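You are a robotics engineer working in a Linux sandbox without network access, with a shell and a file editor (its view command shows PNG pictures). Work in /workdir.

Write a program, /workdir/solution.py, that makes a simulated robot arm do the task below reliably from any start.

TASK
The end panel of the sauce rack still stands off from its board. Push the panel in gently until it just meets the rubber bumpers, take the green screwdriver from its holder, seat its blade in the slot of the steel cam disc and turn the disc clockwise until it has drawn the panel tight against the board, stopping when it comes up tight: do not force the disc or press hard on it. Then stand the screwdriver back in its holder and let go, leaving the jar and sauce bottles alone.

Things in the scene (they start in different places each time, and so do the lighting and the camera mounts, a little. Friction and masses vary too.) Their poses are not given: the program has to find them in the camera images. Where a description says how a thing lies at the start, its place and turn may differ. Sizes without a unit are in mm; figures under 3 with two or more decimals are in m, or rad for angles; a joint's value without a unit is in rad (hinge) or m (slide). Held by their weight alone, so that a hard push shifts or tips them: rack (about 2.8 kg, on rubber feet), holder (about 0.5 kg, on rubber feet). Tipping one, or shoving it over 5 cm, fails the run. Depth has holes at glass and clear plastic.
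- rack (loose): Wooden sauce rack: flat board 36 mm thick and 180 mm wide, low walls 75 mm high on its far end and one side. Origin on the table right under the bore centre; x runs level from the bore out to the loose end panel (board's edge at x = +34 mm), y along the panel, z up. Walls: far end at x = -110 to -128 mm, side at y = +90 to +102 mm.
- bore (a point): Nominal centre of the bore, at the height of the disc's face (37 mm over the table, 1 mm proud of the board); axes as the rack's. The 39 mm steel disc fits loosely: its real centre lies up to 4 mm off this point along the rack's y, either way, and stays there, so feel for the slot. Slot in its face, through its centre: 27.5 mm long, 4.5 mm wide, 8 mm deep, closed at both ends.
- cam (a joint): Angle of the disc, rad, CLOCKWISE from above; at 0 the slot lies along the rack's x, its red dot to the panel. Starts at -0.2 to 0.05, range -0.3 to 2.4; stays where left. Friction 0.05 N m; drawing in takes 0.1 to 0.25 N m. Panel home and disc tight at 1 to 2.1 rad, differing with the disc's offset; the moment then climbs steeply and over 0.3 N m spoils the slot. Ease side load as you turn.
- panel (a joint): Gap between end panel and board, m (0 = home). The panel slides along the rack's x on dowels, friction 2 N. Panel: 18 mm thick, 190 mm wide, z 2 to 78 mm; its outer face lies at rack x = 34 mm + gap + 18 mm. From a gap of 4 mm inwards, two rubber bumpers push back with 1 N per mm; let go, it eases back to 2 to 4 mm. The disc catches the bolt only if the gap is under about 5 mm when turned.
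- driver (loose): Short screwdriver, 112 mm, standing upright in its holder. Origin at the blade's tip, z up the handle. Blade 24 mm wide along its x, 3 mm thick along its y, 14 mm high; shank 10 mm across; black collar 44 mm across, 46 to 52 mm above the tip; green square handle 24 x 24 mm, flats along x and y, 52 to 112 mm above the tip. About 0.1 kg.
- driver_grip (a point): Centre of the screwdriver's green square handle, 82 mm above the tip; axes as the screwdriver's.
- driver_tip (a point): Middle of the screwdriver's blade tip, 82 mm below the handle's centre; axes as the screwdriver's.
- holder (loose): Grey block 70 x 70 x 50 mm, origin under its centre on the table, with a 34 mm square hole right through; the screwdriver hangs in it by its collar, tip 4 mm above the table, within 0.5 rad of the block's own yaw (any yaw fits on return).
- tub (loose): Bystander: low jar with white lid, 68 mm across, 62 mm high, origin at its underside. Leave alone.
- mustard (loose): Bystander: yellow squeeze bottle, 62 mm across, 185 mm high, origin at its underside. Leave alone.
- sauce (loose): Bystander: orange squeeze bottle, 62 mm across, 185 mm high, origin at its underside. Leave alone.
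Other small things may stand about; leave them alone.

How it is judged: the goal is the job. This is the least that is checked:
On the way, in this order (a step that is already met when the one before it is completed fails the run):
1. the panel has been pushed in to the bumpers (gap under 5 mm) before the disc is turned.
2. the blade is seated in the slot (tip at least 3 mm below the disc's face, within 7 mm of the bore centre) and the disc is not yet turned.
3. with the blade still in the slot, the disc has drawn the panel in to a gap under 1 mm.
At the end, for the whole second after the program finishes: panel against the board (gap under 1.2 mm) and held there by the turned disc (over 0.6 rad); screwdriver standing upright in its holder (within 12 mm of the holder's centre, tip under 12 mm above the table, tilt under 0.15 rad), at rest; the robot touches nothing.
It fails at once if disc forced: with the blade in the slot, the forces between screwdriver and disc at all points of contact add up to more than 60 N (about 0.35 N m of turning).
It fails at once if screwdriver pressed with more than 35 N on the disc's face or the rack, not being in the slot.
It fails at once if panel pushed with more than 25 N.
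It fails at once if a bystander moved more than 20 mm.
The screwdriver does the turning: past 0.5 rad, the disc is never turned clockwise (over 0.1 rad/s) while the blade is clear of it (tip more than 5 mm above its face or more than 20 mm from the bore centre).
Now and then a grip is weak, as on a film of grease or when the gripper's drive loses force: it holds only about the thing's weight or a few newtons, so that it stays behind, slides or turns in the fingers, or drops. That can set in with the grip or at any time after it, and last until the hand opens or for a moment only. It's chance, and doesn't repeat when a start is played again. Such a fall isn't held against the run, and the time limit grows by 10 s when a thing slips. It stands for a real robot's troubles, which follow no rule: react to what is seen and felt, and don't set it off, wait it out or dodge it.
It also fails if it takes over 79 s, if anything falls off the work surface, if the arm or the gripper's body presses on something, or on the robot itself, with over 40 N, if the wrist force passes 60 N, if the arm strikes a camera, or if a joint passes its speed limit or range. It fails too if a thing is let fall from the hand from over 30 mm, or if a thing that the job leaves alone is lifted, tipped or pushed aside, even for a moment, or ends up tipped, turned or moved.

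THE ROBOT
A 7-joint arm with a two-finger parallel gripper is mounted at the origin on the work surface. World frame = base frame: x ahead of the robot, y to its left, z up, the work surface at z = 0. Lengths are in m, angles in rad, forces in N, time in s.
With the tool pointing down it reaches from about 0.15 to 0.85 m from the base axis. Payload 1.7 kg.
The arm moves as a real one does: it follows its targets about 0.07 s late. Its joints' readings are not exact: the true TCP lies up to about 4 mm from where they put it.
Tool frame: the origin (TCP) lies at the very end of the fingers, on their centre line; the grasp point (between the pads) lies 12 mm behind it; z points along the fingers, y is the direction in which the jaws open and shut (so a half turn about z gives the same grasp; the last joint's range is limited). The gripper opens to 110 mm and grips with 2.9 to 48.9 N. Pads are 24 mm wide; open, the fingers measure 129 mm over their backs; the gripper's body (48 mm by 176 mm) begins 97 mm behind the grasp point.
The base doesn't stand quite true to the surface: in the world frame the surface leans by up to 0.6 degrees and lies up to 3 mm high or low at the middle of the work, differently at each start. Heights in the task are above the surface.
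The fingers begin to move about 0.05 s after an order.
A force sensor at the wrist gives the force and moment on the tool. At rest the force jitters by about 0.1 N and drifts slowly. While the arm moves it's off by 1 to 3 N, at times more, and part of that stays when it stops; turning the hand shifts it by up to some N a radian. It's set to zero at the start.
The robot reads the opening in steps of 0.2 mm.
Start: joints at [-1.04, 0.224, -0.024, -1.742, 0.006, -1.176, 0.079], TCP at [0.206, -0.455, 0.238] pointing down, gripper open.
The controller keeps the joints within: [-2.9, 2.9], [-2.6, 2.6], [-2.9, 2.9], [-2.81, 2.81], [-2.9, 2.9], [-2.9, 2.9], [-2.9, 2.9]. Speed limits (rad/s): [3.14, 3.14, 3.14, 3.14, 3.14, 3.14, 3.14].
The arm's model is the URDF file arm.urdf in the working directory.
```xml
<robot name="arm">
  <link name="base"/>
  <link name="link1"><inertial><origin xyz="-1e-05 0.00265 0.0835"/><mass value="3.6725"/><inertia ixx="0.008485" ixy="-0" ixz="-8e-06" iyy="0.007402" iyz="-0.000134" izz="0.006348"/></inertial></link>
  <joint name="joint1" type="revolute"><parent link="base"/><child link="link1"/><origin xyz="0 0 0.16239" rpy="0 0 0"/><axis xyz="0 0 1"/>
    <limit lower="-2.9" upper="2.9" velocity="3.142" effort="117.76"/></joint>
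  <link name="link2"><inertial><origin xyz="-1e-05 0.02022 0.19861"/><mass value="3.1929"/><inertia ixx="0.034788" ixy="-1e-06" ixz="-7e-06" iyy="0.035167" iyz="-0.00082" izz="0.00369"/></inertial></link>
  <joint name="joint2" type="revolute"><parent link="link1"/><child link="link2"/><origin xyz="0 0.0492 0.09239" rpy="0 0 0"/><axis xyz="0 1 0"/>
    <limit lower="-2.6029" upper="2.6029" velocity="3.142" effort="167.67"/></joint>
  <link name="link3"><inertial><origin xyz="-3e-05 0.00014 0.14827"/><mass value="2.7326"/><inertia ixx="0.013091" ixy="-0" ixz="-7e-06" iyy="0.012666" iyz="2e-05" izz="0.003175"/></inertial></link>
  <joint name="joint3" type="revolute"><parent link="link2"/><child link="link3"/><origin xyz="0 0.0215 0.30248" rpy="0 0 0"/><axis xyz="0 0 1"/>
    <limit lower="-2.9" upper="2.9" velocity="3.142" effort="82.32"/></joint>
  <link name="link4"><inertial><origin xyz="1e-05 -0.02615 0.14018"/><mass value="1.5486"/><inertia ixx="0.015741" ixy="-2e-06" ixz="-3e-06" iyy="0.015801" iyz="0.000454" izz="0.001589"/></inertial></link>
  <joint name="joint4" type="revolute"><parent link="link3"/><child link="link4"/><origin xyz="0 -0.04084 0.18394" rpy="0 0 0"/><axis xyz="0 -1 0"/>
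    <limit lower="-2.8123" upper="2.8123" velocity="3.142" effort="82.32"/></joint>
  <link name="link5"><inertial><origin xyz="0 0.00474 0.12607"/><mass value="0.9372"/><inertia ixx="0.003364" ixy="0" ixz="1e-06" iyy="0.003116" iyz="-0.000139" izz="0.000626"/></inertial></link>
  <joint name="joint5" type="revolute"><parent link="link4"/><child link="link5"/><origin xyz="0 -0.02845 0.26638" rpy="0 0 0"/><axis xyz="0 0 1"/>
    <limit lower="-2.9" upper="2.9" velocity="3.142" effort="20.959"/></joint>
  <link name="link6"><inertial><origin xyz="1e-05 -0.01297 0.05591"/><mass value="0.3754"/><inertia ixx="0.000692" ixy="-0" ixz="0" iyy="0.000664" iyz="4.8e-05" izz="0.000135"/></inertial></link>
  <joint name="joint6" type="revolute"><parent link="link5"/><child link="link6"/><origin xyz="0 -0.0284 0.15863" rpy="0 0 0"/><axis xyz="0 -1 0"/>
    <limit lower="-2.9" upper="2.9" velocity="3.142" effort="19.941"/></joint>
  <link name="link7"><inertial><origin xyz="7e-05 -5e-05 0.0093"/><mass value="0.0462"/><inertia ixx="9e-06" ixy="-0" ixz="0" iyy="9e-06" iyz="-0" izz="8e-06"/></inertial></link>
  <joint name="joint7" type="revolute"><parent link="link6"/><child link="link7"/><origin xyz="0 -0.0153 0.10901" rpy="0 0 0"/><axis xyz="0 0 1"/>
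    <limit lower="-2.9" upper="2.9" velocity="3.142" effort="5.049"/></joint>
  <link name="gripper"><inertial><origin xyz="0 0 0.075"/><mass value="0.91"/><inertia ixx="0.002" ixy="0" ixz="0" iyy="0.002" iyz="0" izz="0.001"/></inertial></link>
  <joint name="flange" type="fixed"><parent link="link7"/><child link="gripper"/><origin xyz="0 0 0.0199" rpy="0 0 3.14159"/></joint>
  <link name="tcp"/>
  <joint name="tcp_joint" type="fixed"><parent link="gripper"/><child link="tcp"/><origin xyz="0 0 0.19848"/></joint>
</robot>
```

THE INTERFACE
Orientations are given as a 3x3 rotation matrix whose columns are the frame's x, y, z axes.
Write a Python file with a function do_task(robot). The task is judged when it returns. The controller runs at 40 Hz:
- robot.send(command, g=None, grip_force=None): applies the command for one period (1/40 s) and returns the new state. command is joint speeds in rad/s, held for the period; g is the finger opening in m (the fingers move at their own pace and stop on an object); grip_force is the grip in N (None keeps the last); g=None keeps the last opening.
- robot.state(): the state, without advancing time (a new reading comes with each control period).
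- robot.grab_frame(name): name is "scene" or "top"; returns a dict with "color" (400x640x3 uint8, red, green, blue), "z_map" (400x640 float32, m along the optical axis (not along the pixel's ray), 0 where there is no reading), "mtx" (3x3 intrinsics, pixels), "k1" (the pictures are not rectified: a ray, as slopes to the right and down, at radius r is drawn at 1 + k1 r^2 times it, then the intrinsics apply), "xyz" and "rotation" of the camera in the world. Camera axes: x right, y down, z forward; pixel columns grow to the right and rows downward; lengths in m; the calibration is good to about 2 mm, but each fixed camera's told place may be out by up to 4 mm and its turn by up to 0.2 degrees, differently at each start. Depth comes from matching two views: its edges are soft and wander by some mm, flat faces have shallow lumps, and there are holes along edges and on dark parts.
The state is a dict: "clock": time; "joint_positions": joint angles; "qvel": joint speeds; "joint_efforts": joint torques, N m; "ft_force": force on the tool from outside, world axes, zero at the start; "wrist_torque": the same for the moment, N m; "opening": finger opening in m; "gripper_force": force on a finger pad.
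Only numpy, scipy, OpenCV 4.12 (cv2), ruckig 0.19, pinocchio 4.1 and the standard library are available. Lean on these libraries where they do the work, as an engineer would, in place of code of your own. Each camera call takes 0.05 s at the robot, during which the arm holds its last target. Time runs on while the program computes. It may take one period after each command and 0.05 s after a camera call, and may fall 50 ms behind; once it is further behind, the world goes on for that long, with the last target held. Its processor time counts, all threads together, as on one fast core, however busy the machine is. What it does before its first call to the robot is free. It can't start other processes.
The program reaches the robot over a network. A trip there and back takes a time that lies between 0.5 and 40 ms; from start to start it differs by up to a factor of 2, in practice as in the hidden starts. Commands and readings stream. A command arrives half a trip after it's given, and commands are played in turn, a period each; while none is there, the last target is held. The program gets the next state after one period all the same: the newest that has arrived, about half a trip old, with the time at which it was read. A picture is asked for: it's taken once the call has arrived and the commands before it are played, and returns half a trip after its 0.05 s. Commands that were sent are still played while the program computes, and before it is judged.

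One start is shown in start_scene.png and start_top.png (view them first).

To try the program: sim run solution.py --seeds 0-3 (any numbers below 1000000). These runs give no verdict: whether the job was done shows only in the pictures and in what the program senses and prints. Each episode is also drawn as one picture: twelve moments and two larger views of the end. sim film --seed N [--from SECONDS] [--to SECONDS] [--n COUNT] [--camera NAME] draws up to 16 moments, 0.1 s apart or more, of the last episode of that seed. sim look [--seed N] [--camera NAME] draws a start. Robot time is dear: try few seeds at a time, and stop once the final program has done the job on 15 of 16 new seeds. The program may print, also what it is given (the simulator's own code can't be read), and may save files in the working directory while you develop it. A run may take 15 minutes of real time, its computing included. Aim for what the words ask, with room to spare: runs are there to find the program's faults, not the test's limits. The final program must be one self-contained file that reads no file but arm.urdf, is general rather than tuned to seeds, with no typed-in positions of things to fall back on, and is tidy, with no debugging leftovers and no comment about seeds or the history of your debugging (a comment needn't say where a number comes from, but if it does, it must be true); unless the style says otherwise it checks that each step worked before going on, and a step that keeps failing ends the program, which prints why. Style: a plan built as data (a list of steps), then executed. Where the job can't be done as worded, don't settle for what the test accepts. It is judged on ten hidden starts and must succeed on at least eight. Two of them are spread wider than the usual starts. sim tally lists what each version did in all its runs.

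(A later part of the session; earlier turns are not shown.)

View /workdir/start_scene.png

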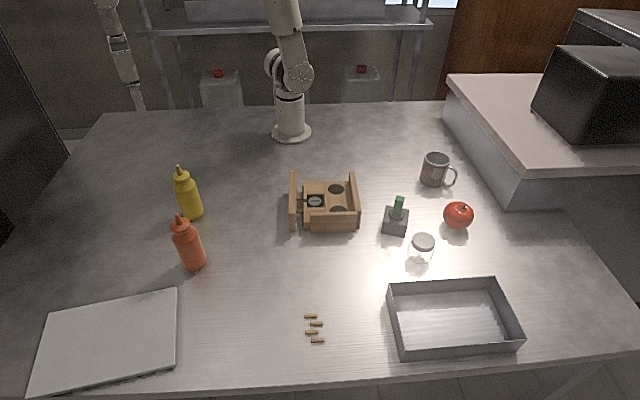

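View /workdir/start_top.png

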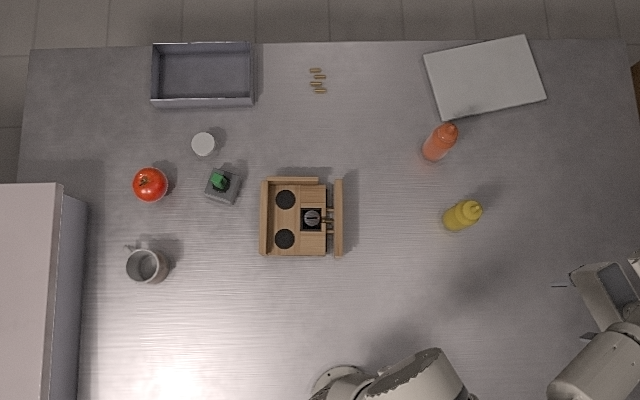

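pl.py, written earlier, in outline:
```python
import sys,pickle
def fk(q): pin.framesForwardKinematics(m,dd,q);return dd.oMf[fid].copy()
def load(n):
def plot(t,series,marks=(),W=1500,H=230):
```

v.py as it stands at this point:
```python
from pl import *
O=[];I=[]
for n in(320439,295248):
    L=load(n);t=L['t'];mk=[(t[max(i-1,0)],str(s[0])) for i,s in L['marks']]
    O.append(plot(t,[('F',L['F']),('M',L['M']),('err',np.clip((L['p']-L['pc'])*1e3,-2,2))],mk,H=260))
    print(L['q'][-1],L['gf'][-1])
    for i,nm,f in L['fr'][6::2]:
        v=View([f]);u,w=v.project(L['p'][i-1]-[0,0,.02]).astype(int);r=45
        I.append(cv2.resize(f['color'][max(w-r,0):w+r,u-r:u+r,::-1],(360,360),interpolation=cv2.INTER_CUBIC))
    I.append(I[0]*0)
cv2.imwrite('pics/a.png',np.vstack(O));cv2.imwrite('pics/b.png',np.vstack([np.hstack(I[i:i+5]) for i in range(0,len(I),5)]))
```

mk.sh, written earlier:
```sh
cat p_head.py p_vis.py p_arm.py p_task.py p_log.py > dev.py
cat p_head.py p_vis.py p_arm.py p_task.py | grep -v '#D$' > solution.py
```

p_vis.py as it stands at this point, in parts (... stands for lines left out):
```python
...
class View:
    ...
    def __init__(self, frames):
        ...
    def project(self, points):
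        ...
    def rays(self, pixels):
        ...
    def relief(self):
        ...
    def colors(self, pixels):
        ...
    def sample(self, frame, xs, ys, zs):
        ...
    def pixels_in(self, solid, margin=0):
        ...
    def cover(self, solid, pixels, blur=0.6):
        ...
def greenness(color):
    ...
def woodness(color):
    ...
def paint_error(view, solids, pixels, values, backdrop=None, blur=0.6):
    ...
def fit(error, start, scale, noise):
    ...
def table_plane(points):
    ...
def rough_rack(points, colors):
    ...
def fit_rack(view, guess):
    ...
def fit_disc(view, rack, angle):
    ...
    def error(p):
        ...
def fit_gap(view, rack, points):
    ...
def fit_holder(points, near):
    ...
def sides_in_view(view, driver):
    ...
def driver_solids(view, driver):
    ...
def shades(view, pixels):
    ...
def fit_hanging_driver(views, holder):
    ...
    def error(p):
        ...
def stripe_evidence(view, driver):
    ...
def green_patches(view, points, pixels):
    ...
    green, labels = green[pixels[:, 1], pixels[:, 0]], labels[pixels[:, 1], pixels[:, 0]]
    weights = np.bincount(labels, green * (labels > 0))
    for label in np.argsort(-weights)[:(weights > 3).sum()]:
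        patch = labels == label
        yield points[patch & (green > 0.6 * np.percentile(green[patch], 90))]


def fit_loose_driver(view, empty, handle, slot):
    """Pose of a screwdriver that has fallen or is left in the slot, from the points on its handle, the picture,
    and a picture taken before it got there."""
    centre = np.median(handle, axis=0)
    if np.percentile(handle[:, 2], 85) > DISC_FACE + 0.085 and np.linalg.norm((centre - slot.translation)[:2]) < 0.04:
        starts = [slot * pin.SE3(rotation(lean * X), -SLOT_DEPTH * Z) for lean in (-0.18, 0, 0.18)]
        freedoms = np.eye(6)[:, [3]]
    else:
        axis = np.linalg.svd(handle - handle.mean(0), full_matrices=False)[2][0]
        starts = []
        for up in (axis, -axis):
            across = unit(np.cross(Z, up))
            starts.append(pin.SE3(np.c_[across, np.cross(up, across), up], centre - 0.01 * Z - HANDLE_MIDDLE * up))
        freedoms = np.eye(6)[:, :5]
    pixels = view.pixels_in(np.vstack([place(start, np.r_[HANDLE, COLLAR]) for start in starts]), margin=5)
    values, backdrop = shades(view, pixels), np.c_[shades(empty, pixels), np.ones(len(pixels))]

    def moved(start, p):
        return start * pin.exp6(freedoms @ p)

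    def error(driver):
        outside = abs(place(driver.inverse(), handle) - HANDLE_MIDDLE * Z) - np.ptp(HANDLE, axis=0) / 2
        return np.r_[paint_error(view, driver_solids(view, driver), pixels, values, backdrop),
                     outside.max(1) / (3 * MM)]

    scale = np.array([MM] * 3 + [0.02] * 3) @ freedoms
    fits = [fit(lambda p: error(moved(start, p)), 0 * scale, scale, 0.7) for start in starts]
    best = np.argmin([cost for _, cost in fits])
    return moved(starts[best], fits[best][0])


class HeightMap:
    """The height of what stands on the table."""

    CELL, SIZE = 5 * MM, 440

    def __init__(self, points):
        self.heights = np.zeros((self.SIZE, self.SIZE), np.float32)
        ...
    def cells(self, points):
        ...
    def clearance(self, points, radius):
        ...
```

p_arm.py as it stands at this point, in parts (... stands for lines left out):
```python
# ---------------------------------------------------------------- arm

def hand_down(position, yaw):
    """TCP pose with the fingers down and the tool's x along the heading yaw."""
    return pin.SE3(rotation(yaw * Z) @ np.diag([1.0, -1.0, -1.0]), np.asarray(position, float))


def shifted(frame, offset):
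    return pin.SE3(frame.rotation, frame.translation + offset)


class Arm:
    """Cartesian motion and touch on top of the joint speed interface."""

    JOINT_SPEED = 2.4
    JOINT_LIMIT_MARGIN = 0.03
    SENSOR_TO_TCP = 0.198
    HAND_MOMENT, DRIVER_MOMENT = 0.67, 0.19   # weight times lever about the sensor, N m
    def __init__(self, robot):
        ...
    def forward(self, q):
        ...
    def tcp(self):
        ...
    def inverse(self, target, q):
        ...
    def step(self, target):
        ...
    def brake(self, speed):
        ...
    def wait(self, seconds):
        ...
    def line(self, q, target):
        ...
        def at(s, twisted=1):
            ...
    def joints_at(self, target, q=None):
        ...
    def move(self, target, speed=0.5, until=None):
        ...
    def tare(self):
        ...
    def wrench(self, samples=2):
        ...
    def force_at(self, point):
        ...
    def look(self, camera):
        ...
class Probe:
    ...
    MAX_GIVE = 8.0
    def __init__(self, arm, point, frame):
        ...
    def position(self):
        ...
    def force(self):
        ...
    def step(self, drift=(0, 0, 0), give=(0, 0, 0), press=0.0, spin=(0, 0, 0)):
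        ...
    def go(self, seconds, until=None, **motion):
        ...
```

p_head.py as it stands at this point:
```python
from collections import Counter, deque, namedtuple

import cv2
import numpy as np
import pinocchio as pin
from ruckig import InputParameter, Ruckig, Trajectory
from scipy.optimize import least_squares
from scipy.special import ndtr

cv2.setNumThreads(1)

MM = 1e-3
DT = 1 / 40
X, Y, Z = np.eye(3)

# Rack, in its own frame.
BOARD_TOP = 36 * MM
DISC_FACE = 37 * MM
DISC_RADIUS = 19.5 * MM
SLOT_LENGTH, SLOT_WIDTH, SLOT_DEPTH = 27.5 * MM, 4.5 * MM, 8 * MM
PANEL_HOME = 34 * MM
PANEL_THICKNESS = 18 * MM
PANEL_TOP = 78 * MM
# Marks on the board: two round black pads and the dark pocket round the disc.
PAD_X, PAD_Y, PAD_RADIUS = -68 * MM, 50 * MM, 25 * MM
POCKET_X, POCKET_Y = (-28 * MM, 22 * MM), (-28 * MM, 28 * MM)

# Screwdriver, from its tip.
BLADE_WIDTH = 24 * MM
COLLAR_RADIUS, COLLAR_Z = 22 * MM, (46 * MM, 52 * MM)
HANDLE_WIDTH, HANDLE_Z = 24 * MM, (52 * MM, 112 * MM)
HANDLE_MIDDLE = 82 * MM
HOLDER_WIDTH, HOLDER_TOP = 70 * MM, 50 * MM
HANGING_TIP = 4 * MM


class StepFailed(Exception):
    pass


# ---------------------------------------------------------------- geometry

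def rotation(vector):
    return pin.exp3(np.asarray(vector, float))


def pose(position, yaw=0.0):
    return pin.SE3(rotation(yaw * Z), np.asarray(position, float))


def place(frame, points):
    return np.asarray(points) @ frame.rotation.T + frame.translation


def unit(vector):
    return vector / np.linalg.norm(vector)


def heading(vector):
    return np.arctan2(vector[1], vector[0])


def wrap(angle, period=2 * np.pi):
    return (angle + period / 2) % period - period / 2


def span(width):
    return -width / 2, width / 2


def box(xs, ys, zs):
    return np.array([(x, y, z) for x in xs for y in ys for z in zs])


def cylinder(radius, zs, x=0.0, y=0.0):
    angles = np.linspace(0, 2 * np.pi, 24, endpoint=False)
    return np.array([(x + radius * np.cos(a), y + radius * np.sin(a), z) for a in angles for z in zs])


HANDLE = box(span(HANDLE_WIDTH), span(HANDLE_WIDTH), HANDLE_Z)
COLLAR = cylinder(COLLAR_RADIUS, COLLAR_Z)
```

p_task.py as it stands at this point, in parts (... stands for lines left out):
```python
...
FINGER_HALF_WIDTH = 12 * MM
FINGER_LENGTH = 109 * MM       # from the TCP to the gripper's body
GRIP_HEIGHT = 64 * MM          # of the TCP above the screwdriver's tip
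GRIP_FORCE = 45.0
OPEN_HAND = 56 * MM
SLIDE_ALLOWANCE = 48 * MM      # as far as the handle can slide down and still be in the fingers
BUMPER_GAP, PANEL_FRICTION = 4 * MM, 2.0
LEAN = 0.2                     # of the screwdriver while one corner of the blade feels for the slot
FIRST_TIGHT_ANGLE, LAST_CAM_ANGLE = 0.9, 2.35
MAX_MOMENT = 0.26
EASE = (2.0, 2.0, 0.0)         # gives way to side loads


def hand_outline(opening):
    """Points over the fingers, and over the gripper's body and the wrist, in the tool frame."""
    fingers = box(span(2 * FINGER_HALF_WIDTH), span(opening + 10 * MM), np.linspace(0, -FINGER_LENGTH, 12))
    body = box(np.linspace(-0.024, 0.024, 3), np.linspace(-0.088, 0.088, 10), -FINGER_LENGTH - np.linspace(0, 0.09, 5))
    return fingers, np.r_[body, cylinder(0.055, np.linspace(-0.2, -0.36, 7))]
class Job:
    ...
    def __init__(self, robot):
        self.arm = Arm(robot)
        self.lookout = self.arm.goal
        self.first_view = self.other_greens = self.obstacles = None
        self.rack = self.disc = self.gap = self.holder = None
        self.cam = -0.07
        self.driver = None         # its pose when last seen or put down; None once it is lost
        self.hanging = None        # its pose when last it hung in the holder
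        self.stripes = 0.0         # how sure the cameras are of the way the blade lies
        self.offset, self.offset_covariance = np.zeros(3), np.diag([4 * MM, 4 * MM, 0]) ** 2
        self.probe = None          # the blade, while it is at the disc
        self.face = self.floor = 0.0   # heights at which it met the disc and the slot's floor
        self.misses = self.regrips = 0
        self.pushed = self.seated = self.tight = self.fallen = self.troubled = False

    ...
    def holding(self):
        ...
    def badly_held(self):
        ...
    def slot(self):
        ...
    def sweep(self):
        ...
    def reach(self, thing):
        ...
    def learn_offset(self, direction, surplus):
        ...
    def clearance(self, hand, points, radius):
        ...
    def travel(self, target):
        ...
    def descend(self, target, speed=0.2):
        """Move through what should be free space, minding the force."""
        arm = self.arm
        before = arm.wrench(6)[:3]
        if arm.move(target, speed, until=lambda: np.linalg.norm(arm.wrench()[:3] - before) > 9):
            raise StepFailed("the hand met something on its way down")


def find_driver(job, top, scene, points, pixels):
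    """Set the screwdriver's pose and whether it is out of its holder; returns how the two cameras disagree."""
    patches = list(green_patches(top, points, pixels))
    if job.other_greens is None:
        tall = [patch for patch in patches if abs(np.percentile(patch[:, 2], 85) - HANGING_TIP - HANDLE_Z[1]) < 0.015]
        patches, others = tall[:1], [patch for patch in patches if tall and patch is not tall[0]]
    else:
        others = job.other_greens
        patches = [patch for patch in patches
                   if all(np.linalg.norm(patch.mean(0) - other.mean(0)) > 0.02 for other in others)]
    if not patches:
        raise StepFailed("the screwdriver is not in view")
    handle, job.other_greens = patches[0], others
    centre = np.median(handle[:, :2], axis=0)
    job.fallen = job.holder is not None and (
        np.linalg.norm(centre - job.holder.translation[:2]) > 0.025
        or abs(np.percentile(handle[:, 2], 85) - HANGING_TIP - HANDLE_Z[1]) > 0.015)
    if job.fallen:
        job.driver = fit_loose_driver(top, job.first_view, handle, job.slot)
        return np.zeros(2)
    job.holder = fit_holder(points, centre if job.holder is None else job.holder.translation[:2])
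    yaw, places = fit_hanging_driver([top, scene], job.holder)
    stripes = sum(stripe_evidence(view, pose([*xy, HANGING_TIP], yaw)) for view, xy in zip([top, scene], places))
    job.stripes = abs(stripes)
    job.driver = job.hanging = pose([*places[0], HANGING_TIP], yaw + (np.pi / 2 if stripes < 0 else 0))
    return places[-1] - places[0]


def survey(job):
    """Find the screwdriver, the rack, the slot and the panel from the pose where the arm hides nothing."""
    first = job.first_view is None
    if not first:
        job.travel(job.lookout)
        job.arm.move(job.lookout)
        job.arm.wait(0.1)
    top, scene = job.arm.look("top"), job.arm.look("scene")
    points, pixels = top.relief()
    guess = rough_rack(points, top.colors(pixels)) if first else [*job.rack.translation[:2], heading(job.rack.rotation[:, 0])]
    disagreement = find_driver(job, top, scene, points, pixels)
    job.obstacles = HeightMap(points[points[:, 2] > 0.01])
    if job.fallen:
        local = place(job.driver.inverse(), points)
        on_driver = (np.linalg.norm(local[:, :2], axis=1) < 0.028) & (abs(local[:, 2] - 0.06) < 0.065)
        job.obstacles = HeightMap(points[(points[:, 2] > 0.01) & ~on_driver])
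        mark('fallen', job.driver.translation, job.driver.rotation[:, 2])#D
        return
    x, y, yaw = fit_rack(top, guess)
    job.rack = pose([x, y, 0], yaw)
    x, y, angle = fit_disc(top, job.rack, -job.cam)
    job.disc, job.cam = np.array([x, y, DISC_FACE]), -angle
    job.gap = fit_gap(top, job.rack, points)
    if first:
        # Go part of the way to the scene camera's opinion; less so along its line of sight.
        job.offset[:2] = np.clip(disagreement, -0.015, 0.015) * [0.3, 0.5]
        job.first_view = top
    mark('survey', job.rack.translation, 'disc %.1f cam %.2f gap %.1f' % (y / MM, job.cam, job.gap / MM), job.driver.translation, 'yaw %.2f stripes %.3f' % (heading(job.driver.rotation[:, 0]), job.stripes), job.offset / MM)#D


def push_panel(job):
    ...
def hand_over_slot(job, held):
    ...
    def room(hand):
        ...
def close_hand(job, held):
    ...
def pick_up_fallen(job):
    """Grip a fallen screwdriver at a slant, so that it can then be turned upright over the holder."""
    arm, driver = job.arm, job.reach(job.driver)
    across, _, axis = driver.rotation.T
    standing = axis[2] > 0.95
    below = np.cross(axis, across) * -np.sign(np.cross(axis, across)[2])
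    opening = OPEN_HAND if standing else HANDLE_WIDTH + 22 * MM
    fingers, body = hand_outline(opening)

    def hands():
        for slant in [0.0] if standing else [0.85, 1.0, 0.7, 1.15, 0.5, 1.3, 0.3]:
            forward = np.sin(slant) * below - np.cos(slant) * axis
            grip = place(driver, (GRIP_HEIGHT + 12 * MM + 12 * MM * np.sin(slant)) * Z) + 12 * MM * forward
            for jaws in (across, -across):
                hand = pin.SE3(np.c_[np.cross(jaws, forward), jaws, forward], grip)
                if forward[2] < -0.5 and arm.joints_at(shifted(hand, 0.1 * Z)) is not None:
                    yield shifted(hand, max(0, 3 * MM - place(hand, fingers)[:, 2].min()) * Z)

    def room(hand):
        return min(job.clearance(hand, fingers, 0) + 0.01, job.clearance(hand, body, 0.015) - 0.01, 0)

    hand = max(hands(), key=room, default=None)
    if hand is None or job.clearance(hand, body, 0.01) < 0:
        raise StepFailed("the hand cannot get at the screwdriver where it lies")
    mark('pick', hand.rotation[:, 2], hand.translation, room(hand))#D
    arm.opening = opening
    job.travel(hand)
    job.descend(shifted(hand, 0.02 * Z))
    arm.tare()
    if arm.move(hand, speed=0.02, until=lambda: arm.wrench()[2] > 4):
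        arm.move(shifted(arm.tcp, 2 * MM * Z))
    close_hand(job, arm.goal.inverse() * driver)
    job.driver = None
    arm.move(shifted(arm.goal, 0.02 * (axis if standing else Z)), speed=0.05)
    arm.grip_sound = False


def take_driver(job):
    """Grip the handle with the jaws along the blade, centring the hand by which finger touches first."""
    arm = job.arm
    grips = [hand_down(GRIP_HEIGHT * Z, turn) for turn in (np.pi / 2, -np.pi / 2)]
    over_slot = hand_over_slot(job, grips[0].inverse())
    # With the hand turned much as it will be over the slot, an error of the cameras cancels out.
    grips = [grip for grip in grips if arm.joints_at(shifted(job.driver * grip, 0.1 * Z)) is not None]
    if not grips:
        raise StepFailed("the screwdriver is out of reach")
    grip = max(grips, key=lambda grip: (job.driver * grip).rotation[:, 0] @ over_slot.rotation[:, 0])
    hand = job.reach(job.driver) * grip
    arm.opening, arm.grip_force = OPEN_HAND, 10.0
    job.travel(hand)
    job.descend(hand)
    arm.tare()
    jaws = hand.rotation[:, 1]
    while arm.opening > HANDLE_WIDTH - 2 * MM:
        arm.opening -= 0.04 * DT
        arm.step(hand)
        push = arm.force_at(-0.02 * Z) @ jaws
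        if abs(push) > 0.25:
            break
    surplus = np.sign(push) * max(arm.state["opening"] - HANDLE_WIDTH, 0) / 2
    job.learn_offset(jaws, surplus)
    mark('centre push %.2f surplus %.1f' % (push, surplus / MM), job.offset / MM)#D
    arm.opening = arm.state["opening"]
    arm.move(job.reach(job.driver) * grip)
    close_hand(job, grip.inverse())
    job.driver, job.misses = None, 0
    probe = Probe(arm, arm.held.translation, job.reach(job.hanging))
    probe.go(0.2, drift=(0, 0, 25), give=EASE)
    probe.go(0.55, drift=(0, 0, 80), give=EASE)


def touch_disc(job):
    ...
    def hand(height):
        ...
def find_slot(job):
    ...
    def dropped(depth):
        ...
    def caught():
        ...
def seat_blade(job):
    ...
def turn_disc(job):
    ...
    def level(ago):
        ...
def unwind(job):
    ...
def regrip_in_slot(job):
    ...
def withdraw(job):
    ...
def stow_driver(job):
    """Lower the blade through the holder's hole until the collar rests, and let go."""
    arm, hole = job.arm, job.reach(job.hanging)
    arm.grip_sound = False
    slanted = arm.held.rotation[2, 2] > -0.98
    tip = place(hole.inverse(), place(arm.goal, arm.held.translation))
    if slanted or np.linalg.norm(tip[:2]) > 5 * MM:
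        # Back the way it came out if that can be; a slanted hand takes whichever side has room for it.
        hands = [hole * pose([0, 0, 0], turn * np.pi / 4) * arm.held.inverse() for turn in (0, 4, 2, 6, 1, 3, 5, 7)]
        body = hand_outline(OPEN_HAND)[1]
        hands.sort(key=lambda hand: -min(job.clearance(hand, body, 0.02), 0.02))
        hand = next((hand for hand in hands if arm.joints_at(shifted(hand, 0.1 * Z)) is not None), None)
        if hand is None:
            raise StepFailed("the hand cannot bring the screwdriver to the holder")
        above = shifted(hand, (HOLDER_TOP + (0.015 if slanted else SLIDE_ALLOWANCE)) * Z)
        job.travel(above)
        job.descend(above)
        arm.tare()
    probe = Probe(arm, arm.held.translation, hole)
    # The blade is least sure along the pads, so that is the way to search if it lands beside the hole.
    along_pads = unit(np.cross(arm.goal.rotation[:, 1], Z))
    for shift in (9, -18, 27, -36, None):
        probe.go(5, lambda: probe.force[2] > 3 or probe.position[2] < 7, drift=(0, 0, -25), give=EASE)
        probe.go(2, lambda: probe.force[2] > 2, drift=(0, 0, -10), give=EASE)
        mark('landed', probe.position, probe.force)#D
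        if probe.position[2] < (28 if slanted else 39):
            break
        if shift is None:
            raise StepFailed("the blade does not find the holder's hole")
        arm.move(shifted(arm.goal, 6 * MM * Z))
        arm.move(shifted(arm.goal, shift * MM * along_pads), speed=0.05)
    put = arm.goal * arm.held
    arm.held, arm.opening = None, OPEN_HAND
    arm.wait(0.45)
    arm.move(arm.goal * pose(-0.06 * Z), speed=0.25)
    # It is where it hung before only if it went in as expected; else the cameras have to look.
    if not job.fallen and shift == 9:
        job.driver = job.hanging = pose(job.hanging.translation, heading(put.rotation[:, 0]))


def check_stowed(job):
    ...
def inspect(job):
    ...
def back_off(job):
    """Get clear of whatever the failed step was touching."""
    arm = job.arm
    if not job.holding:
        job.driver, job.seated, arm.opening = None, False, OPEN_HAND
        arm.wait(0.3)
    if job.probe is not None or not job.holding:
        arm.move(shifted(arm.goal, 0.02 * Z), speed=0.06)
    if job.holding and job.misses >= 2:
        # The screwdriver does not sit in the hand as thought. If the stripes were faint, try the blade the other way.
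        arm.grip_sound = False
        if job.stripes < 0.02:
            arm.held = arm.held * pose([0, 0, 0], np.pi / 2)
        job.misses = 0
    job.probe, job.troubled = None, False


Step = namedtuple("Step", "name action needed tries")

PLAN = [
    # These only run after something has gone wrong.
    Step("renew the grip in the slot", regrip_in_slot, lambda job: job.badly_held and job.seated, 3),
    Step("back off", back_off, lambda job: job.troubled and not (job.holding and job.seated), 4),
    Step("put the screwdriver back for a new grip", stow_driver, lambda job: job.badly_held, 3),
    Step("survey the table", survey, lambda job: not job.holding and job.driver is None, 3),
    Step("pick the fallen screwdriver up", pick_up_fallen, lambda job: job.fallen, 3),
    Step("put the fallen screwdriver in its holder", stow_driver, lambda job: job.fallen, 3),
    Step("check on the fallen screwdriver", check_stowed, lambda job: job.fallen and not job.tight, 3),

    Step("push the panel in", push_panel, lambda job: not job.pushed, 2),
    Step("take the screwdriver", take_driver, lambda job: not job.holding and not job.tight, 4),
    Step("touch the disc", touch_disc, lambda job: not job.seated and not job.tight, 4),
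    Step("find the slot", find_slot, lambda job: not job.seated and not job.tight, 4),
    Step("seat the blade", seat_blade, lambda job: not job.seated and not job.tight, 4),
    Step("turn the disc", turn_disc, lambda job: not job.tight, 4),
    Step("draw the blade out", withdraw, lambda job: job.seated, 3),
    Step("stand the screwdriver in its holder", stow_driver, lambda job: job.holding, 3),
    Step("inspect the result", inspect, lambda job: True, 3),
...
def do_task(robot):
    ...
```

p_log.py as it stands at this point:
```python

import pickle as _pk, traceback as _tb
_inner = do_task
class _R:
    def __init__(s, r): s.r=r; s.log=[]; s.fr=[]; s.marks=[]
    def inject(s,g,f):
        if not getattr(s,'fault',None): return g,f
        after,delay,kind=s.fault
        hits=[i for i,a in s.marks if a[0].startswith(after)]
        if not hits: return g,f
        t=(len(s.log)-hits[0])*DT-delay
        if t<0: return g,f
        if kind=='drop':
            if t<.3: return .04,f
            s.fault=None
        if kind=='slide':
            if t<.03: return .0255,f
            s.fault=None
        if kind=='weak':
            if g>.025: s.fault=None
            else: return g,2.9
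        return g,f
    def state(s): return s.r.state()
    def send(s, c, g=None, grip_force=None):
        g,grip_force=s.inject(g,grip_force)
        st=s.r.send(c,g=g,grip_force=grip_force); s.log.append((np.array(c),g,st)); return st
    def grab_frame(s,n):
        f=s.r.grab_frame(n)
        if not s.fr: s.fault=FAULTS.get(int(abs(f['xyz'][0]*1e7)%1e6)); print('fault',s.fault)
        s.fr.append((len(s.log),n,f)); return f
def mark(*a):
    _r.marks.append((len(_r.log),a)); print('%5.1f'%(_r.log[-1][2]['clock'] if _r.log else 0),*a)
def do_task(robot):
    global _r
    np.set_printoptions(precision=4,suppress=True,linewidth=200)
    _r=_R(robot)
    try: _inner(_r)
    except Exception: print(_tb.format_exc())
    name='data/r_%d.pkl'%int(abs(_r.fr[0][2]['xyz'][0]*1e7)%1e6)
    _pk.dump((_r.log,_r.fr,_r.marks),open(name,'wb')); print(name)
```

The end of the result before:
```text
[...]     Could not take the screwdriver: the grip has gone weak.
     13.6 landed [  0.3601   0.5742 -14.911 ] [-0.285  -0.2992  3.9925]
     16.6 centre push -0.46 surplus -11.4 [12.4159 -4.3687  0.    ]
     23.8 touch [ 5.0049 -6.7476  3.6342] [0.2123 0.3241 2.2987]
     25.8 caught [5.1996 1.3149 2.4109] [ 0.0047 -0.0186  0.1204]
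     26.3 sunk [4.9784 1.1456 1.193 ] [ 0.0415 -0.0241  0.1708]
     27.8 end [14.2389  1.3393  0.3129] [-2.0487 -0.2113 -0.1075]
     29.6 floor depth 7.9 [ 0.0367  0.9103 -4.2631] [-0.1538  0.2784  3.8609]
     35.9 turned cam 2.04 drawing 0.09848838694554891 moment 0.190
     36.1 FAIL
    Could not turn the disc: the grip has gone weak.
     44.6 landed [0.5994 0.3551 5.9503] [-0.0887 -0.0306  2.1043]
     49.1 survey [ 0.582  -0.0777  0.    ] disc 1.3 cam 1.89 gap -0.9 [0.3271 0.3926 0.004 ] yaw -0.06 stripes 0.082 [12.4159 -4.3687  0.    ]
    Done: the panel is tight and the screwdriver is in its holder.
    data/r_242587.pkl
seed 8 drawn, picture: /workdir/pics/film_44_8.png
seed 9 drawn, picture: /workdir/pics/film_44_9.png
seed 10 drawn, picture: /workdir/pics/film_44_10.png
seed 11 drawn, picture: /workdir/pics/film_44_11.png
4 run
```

```bash
cd /workdir; python3 pl.py 242587 10 19; cat > v.py <<'E'
from pl import *
L=load(571481);I=[]
for i,nm,f in L['fr'][4:8:2]:
    v=View([f]);u,w=v.project([.47,.05,.05]).astype(int);r=70
    I.append(cv2.resize(f['color'][max(w-r,0):w+r,u-r:u+r,::-1],(700,700),interpolation=cv2.INTER_CUBIC))
cv2.imwrite('pics/b.png',np.hstack(I))
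E
python3 v.py; sim film --seed 8 --from 13.8 --to 15.4 --n 12
```

View /workdir/pics/a.png

View /workdir/pics/b.png

```text
picture: /workdir/pics/part_0_8.png
```

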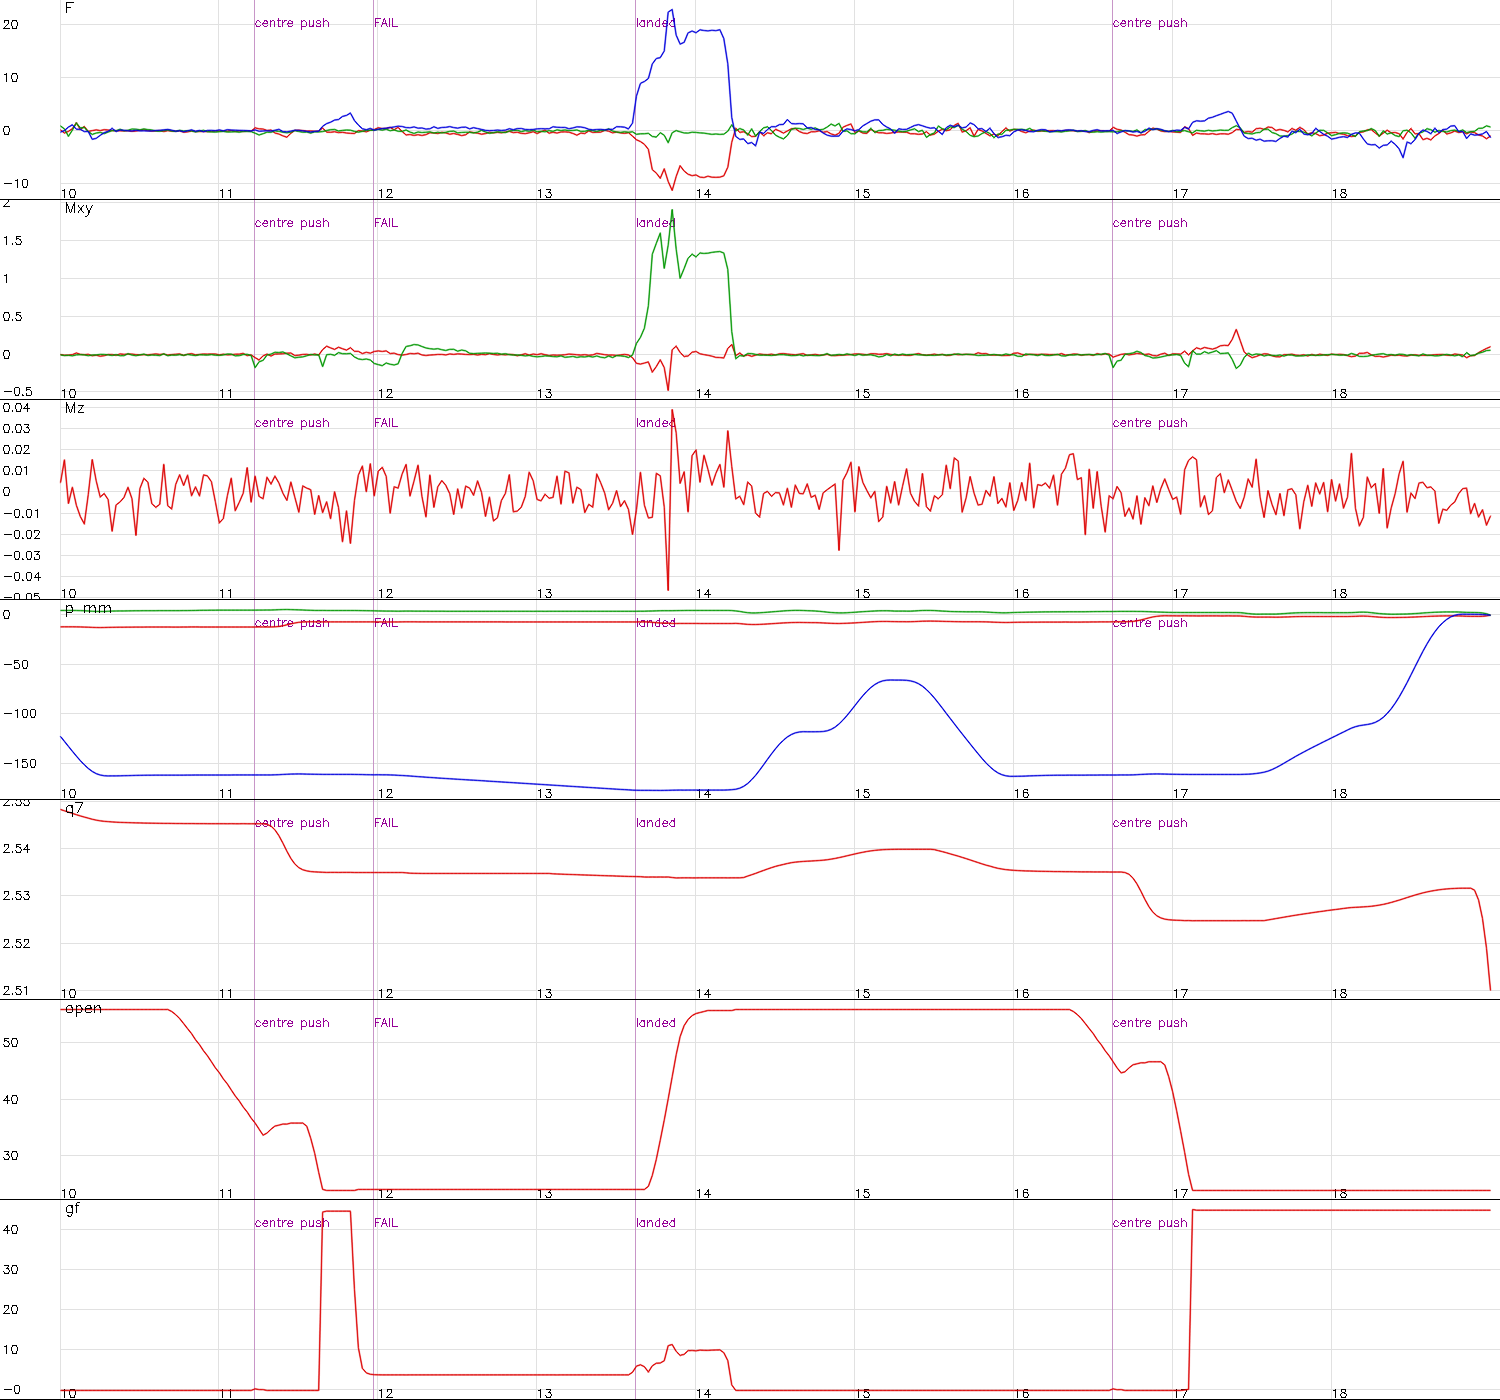

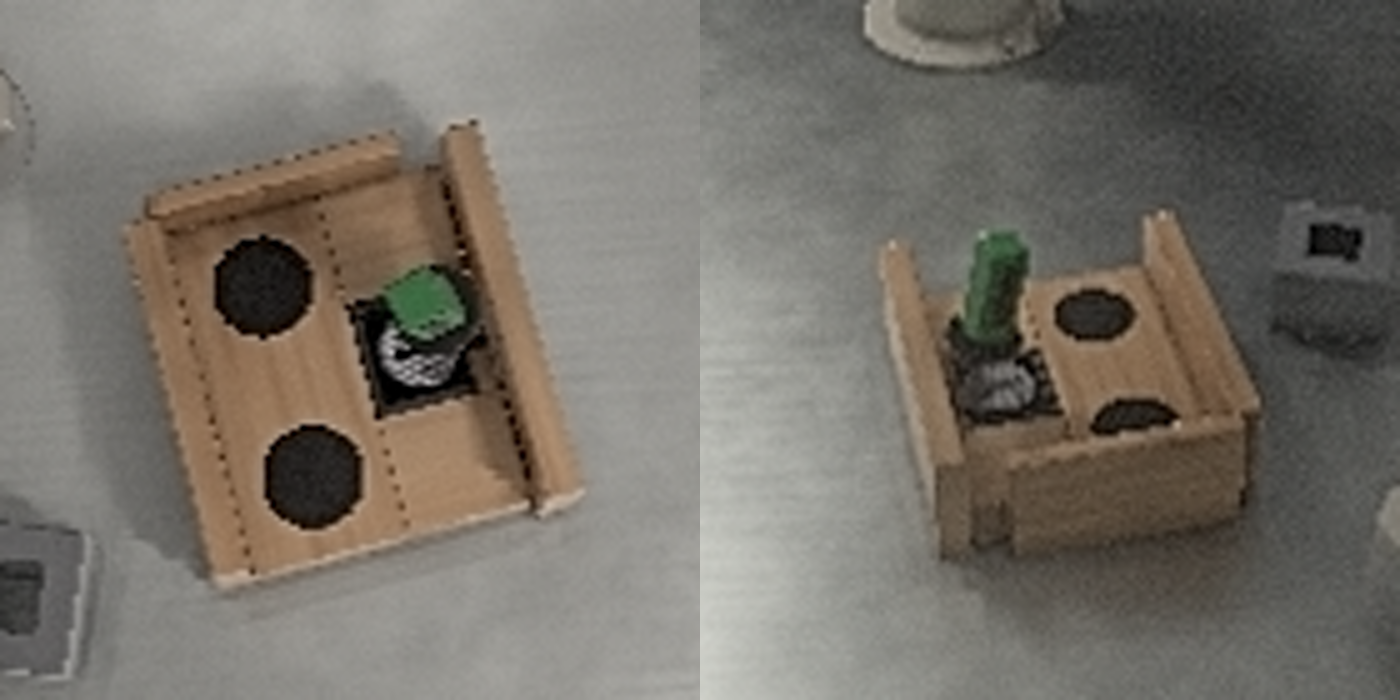

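```bash
cd /workdir; python3 - <<'E'
def sub(a,b,new):
    global s
    i=s.index(a);j=s.index(b,i);s=s[:i]+new+s[j:]
def rep(a,b):
    global s
    assert a in s,a
    s=s.replace(a,b)
s=open('p_vis.py').read()
sub("def fit_loose_driver","class HeightMap",'''def fit_fallen_driver(views, earlier, disagreement, handle):
    """Pose of a screwdriver out of its holder, from the points on its handle, the top and scene views,
    and the same views from before it got there."""
    centre, highest = np.median(handle, axis=0), np.percentile(handle[:, 2], 85)
    axis = np.linalg.svd(handle - handle.mean(0), full_matrices=False)[2][0]
    starts = []
    for up in (axis, -axis):
        # Lying, it rests on a flat of the handle, so its roll is not fitted.
        across = unit(np.cross(Z, up))
        starts.append((pin.SE3(np.c_[across, np.cross(up, across), up], centre - 0.01 * Z - HANDLE_MIDDLE * up), 5))
    if highest > 0.1:
        starts += [(pose([*centre[:2], highest - HANDLE_Z[1]], yaw), 6) for yaw in (0, np.pi / 4)]
    else:
        views = views[:1]   # low down, it may be hidden from the scene camera
    extent = np.vstack([place(start, np.r_[HANDLE, COLLAR]) for start, _ in starts])
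    scenes = []
    for view, before, shift in zip(views, earlier, (np.zeros(3), disagreement)):
        pixels = view.pixels_in(extent + shift, margin=5)
        scenes.append((view, shift, pixels, shades(view, pixels), np.c_[shades(before, pixels), np.ones(len(pixels))]))

    def moved(start, p):
        middle = pose(HANDLE_MIDDLE * Z)
        return start * middle * pin.exp6(np.pad(p, (0, 6 - len(p)))) * middle.inverse()

    def error(driver):
        outside = abs(place(driver.inverse(), handle) - HANDLE_MIDDLE * Z) - np.ptp(HANDLE, axis=0) / 2
        painted = [paint_error(view, driver_solids(view, shifted(driver, shift)), pixels, values, backdrop)
                   for view, shift, pixels, values, backdrop in scenes]
        return np.concatenate([*painted, outside.max(1) / (3 * MM)])

    scale = [MM] * 3 + [0.03] * 3
    fits = [fit(lambda p: error(moved(start, p)), np.zeros(n), scale[:n], 0.7) for start, n in starts]
    best = np.argmin([cost for _, cost in fits])
    return moved(starts[best][0], fits[best][0])


''')
open('p_vis.py','w').write(s)
sh='''def shifted(frame, offset):
    return pin.SE3(frame.rotation, frame.translation + offset)


'''
s=open('p_arm.py').read();rep(sh,'');open('p_arm.py','w').write(s)
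s=open('p_head.py').read();rep('def place(',sh+'def place(');open('p_head.py','w').write(s)

s=open('p_task.py').read()
rep("self.first_view = self.other_greens","self.first_views = self.disagreement = self.other_greens")
rep("job.first_view is None","job.first_views is None")
rep("job.first_view = top","job.first_views = top, scene")
rep("; returns how the two cameras disagree.",".")
rep('''        job.driver = fit_loose_driver(top, job.first_view, handle, job.slot)
        return np.zeros(2)
    job.holder = fit_holder(points, centre if job.holder is None else job.holder.translation[:2])
    yaw, places = fit_hanging_driver([top, scene], job.holder)
''','''        job.driver = fit_fallen_driver((top, scene), job.first_views, job.disagreement, handle)
        twist = wrap(heading(job.slot.rotation[:, 0]) - heading(job.driver.rotation[:, 0]), np.pi / 2)
        if job.driver.rotation[2, 2] > 0.95 and np.linalg.norm((job.driver.translation - job.slot.translation)[:2]) < 0.01:
            # It is left standing in the slot, and the slot's angle is the better known.
            job.driver = pin.SE3(rotation(twist * Z) @ job.driver.rotation, job.driver.translation)
        return
    holder = fit_holder(points, centre if job.holder is None else job.holder.translation[:2])
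    yaw, places = fit_hanging_driver([top, scene], holder)
''')
rep('''    job.driver = job.hanging = pose([*places[0], HANGING_TIP], yaw + (np.pi / 2 if stripes < 0 else 0))
    return places[-1] - places[0]
''','''    job.driver = pose([*places[0], HANGING_TIP], yaw + (np.pi / 2 if stripes < 0 else 0))
    if job.holder is None:
        job.holder, job.hole = holder, job.driver
        job.disagreement = np.r_[np.clip(places[-1] - places[0], -0.02, 0.02), 0]
    elif np.linalg.norm(holder.translation - job.holder.translation) > 6 * MM:
        job.holder, job.hole = holder, shifted(holder, HANGING_TIP * Z)
''')
rep("    disagreement = find_driver(","    find_driver(")
rep("job.offset[:2] = np.clip(disagreement, -0.015, 0.015) * [0.3, 0.5]","job.offset = job.disagreement * [0.3, 0.5, 0]")
rep("self.hanging = None        # its pose when last it hung in the holder","self.hole = None           # its pose when it hangs in the middle of the holder")
rep("    job.learn_offset(jaws, surplus)\n","""    if job.taken:
        job.driver = shifted(job.driver, surplus * jaws)
    else:
        job.learn_offset(jaws, surplus)
""")
rep("    job.driver, job.misses = None, 0\n","    job.hole = pin.SE3(job.driver.rotation, job.hole.translation)\n    job.driver, job.misses, job.taken = None, 0, True\n")
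rep("self.pushed = self.seated","self.pushed = self.taken = self.seated")
s=s.replace("job.reach(job.hanging)","job.reach(job.hole)")
rep("job.driver = job.hanging = pose(job.hanging.translation, heading(put.rotation[:, 0]))","job.driver = pose([*(put.translation - job.offset)[:2], HANGING_TIP], heading(put.rotation[:, 0]))")
rep("np.linalg.norm(tip[:2]) > 5 * MM","np.linalg.norm(tip[:2]) > 13 * MM")
rep("        probe.go(2, lambda: probe.force[2] > 2, drift=(0, 0, -10), give=EASE)\n","        probe.go(2, lambda: probe.force[2] > 2 or probe.position[2] < lowest, drift=(0, 0, -10), give=EASE)\n")
rep("    for shift in (9,","    # A weak grip lets the handle slide up unfelt, so the hand stops before the fingers can press on the collar.\n    lowest = -10 if job.fallen else 0\n    for shift in (9,")
rep("(28 if slanted else 39)","(30 if job.fallen else 39)")
rep("""    standing = axis[2] > 0.95
    below = np.cross(axis, across) * -np.sign(np.cross(axis, across)[2])
""","""    standing = axis[2] > 0.9
    below = np.cross(axis, across) * (1 if np.cross(axis, across)[2] < 0 else -1)
    slants = [0.0] if standing else sorted(np.arange(0.1, 1.35, 0.15), key=lambda s: abs(s - np.arccos(axis[2]) / 2))
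""")
rep("[0.0] if standing else [0.85, 1.0, 0.7, 1.15, 0.5, 1.3, 0.3]:","slants:")
rep("""            for jaws in (across, -across):
""","""            for jaws in sorted((across, -across), key=lambda jaws: -jaws @ arm.goal.rotation[:, 1]):
""")
rep('''inspect, lambda job: True, 3)''','''inspect, lambda job: job.arm.state["clock"] < TIME_LIMIT - 8, 3)''')
rep("MAX_MOMENT = 0.26\n","MAX_MOMENT = 0.26\nTIME_LIMIT = 79.0\n")
open('p_task.py','w').write(s)
s=open('p_log.py').read()
rep("""            if t<.3: return .04,f
""","""            if t<.4: return .05,f
""")
open('p_log.py','w').write(s)
E
cat > faults.py <<'E'
FAULTS={571481:('centre',2.9,'drop'),336672:('centre',2.45,'drop'),623495:('turned',2.0,'drop'),468183:('turned',.65,'drop')}
E
sh mk.sh; sim run dev.py --seeds 8,12-14
```

```text
seed 8: ran (40.77 s, 0.94 s of it while the program computed)
  peaks (forces smoothed over 0.04 s; joint_speed as a share of its limit): {'wrist_N': 3.73, 'joint_speed': 0.77}
  printed:
    fault ('centre', 2.9, 'drop')
      0.0 survey [0.475  0.0181 0.    ] disc -0.9 cam -0.12 gap 14.7 [0.3688 0.2322 0.004 ] yaw -0.46 stripes 0.074 [1.7781 0.1003 0.    ]
      6.6 pushed fr 2.51 true gap 3.0 vis gap 3.7 [ 1.8953 -0.5692  0.    ]
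     11.2 centre push -0.61 surplus -0.9 [ 0.9699 -0.6744  0.    ]
     14.2 FAIL
    Could not touch the disc: the grip has gone weak.
     14.9 FAIL
    Could not put the screwdriver back for a new grip: the screwdriver has slipped out of the fingers.
     18.4 fallen [0.5095 0.0664 0.071 ] [-0.9622  0.1467 -0.2294]
     18.4 pick [ 0.5973 -0.1092 -0.7946] [0.434  0.0772 0.0415] 0
     23.0 FAIL
    Could not pick the fallen screwdriver up: a joint would leave its range.
     26.8 fallen [0.5097 0.0665 0.0697] [-0.9634  0.1459 -0.2249]
     26.8 pick [ 0.5949 -0.1007 -0.7974] [0.4341 0.0773 0.0406] 0
     31.1 FAIL
    Could not pick the fallen screwdriver up: a joint would leave its range.
     35.0 fallen [0.5096 0.0662 0.0698] [-0.9633  0.15   -0.2226]
     35.0 pick [ 0.5926 -0.1029 -0.7989] [0.434  0.0773 0.0409] 0
     39.5 FAIL
    Could not pick the fallen screwdriver up: a joint would leave its range.
    Giving up, as this step keeps failing.
    data/r_571481.pkl
seed 12: ran (52.33 s, 0.71 s of it while the program computed)
  peaks (forces smoothed over 0.04 s; joint_speed as a share of its limit): {'wrist_N': 8.39, 'joint_speed': 0.57}
  printed:
    fault ('centre', 2.45, 'drop')
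      0.0 survey [0.525  0.0083 0.    ] disc 2.6 cam -0.06 gap 22.1 [0.5447 0.2165 0.004 ] yaw 2.69 stripes 0.074 [ 0.8623 -1.2024  0.    ]
      7.1 pushed fr 2.28 true gap 2.9 vis gap 1.8 [ 0.3472 -3.838   0.    ]
     11.9 centre push 0.22 surplus 0.9 [ 1.1611 -4.0153  0.    ]
     13.2 FAIL
    Could not take the screwdriver: the grip has gone weak.
     15.0 landed [-0.4396 -0.1197  4.8293] [0.3927 0.5032 3.4939]
     18.5 centre push 0.04 surplus 0.9 [ 1.1611 -4.0153  0.    ]
     25.3 touch [ 5.3373 -6.6171  1.8264] [0.1673 0.218  2.2978]
     27.1 caught [ 5.4784 -0.6728  0.8178] [-0.045  -3.021   0.9352]
     27.5 sunk [ 5.5321 -1.0805 -0.601 ] [-0.0026 -1.8287  0.4746]
     28.9 end [14.0415 -2.3928 -0.8514] [-1.818  -0.2095  0.6069]
     30.9 floor depth 8.0 [-0.0006 -1.7646 -6.1848] [-0.4528  0.4851  4.6238]
     37.1 turned cam 2.06 drawing 0.09976325169477307 moment 0.195
     46.1 landed [-0.0863 -0.2359  1.1141] [0.5131 0.3236 5.0051]
     50.5 survey [0.525  0.0082 0.    ] disc 2.6 cam 1.91 gap -0.4 [0.5445 0.2152 0.004 ] yaw 2.70 stripes 0.078 [ 1.1611 -4.0153  0.    ]
    Done: the panel is tight and the screwdriver is in its holder.
    data/r_336672.pkl
seed 13: ran (67.63 s, 2.7 s of it while the program computed)
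  peaks (forces smoothed over 0.04 s; joint_speed as a share of its limit): {'wrist_N': 6.55, 'joint_speed': 0.51}
  printed:
    fault ('turned', 2.0, 'drop')
      0.0 survey [ 0.6102 -0.0226  0.    ] disc 0.6 cam -0.20 gap 25.0 [0.6329 0.3212 0.004 ] yaw 2.54 stripes 0.059 [-1.2999 -0.5603  0.    ]
      6.7 pushed fr 2.42 true gap 3.0 vis gap 4.0 [-1.8268 -4.2247  0.    ]
     11.3 centre push -0.04 surplus -0.9 [-2.6876 -4.0649  0.    ]
     12.0 FAIL
    Could not take the screwdriver: the grip has gone weak.
     12.2 landed [-0.2031 -0.6963 -0.0641] [-0.3881  0.0299  0.3127]
     15.7 centre push 0.00 surplus 0.9 [-2.6876 -4.0649  0.    ]
     22.8 touch [ 4.9507 -6.5644 -0.2696] [0.3063 0.4857 2.8032]
     24.4 caught [ 5.2045 -0.0487 -1.4889] [-0.0157 -0.2192 -0.1884]
     24.9 sunk [ 5.1024 -0.1717 -2.7239] [-0.0235 -0.0417 -0.178 ]
     26.2 end [13.1227 -0.2694 -3.6602] [-2.1989 -0.0763 -0.0757]
     28.0 floor depth 7.9 [-1.193  -0.5909 -8.1974] [-0.1419  0.3956  3.5942]
     34.1 turned cam 1.94 drawing 0.0809465058866207 moment 0.171
     37.0 FAIL
    Could not stand the screwdriver in its holder: the screwdriver has slipped out of the fingers.
     40.0 fallen [0.6108 0.0671 0.0358] [-0.0202  0.262   0.9649]
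     40.0 pick [ 0.0202 -0.262  -0.9649] [0.6068 0.0798 0.0975] 0
     46.1 FAIL
    Could not pick the fallen screwdriver up: the fingers did not close on the flats of the handle.
     50.1 fallen [0.6111 0.0671 0.0359] [-0.0215  0.2564  0.9663]
     50.1 pick [ 0.0215 -0.2564 -0.9663] [0.607  0.0794 0.0978] 0
     56.1 FAIL
    Could not pick the fallen screwdriver up: the fingers did not close on the flats of the handle.
     60.1 fallen [0.6104 0.066  0.0362] [-0.0072  0.2652  0.9642]
     60.1 pick [ 0.0072 -0.2652 -0.9642] [0.6072 0.0789 0.0979] -0.002931575962354738
     66.3 FAIL
    Could not pick the fallen screwdriver up: the fingers did not close on the flats of the handle.
    Giving up, as this step keeps failing.
    data/r_623495.pkl
seed 14: ran (47.48 s, 0.91 s of it while the program computed)
  peaks (forces smoothed over 0.04 s; joint_speed as a share of its limit): {'wrist_N': 56.73, 'joint_speed': 0.49}
  printed:
    fault ('turned', 0.65, 'drop')
      0.0 survey [0.5072 0.0441 0.    ] disc 2.8 cam -0.15 gap 13.0 [0.5567 0.3492 0.004 ] yaw 0.03 stripes 0.088 [ 0.2904 -0.6996  0.    ]
      5.5 pushed fr 2.52 true gap 3.0 vis gap 3.8 [ 1.5001 -6.0904  0.    ]
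     10.2 centre push 0.33 surplus 3.4 [ 4.5889 -5.4498  0.    ]
     17.0 touch [ 4.8681 -6.6696  2.2544] [0.3803 0.1693 2.5399]
     18.7 caught [5.0481 0.1063 1.0328] [ 0.0434 -0.2681  0.1735]
     19.2 sunk [ 4.9417  0.0433 -0.1771] [-0.0071 -0.132   0.0207]
     20.6 end [13.9621  0.0008 -0.9453] [-2.0959 -0.0006  0.4423]
     22.5 floor depth 8.0 [-0.0803 -0.6045 -5.7005] [0.1294 0.3993 3.7902]
     28.9 turned cam 2.07 drawing 0.11322842959802959 moment 0.210
     29.7 FAIL
    Could not draw the blade out: the grip has gone weak.
     40.9 landed [ 0.5432 -0.0899  4.3714] [-0.194  -0.0845  3.0947]
     45.5 survey [0.5071 0.044  0.    ] disc 2.8 cam 1.87 gap 0.3 [0.5546 0.3532 0.004 ] yaw 0.10 stripes 0.088 [ 4.5889 -5.4498  0.    ]
    Done: the panel is tight and the screwdriver is in its holder.
    data/r_468183.pkl
seed 8 drawn, picture: /workdir/pics/film_48_8.png
seed 12 drawn, picture: /workdir/pics/film_48_12.png
seed 13 drawn, picture: /workdir/pics/film_48_13.png
seed 14 drawn, picture: /workdir/pics/film_48_14.png
4 run
```

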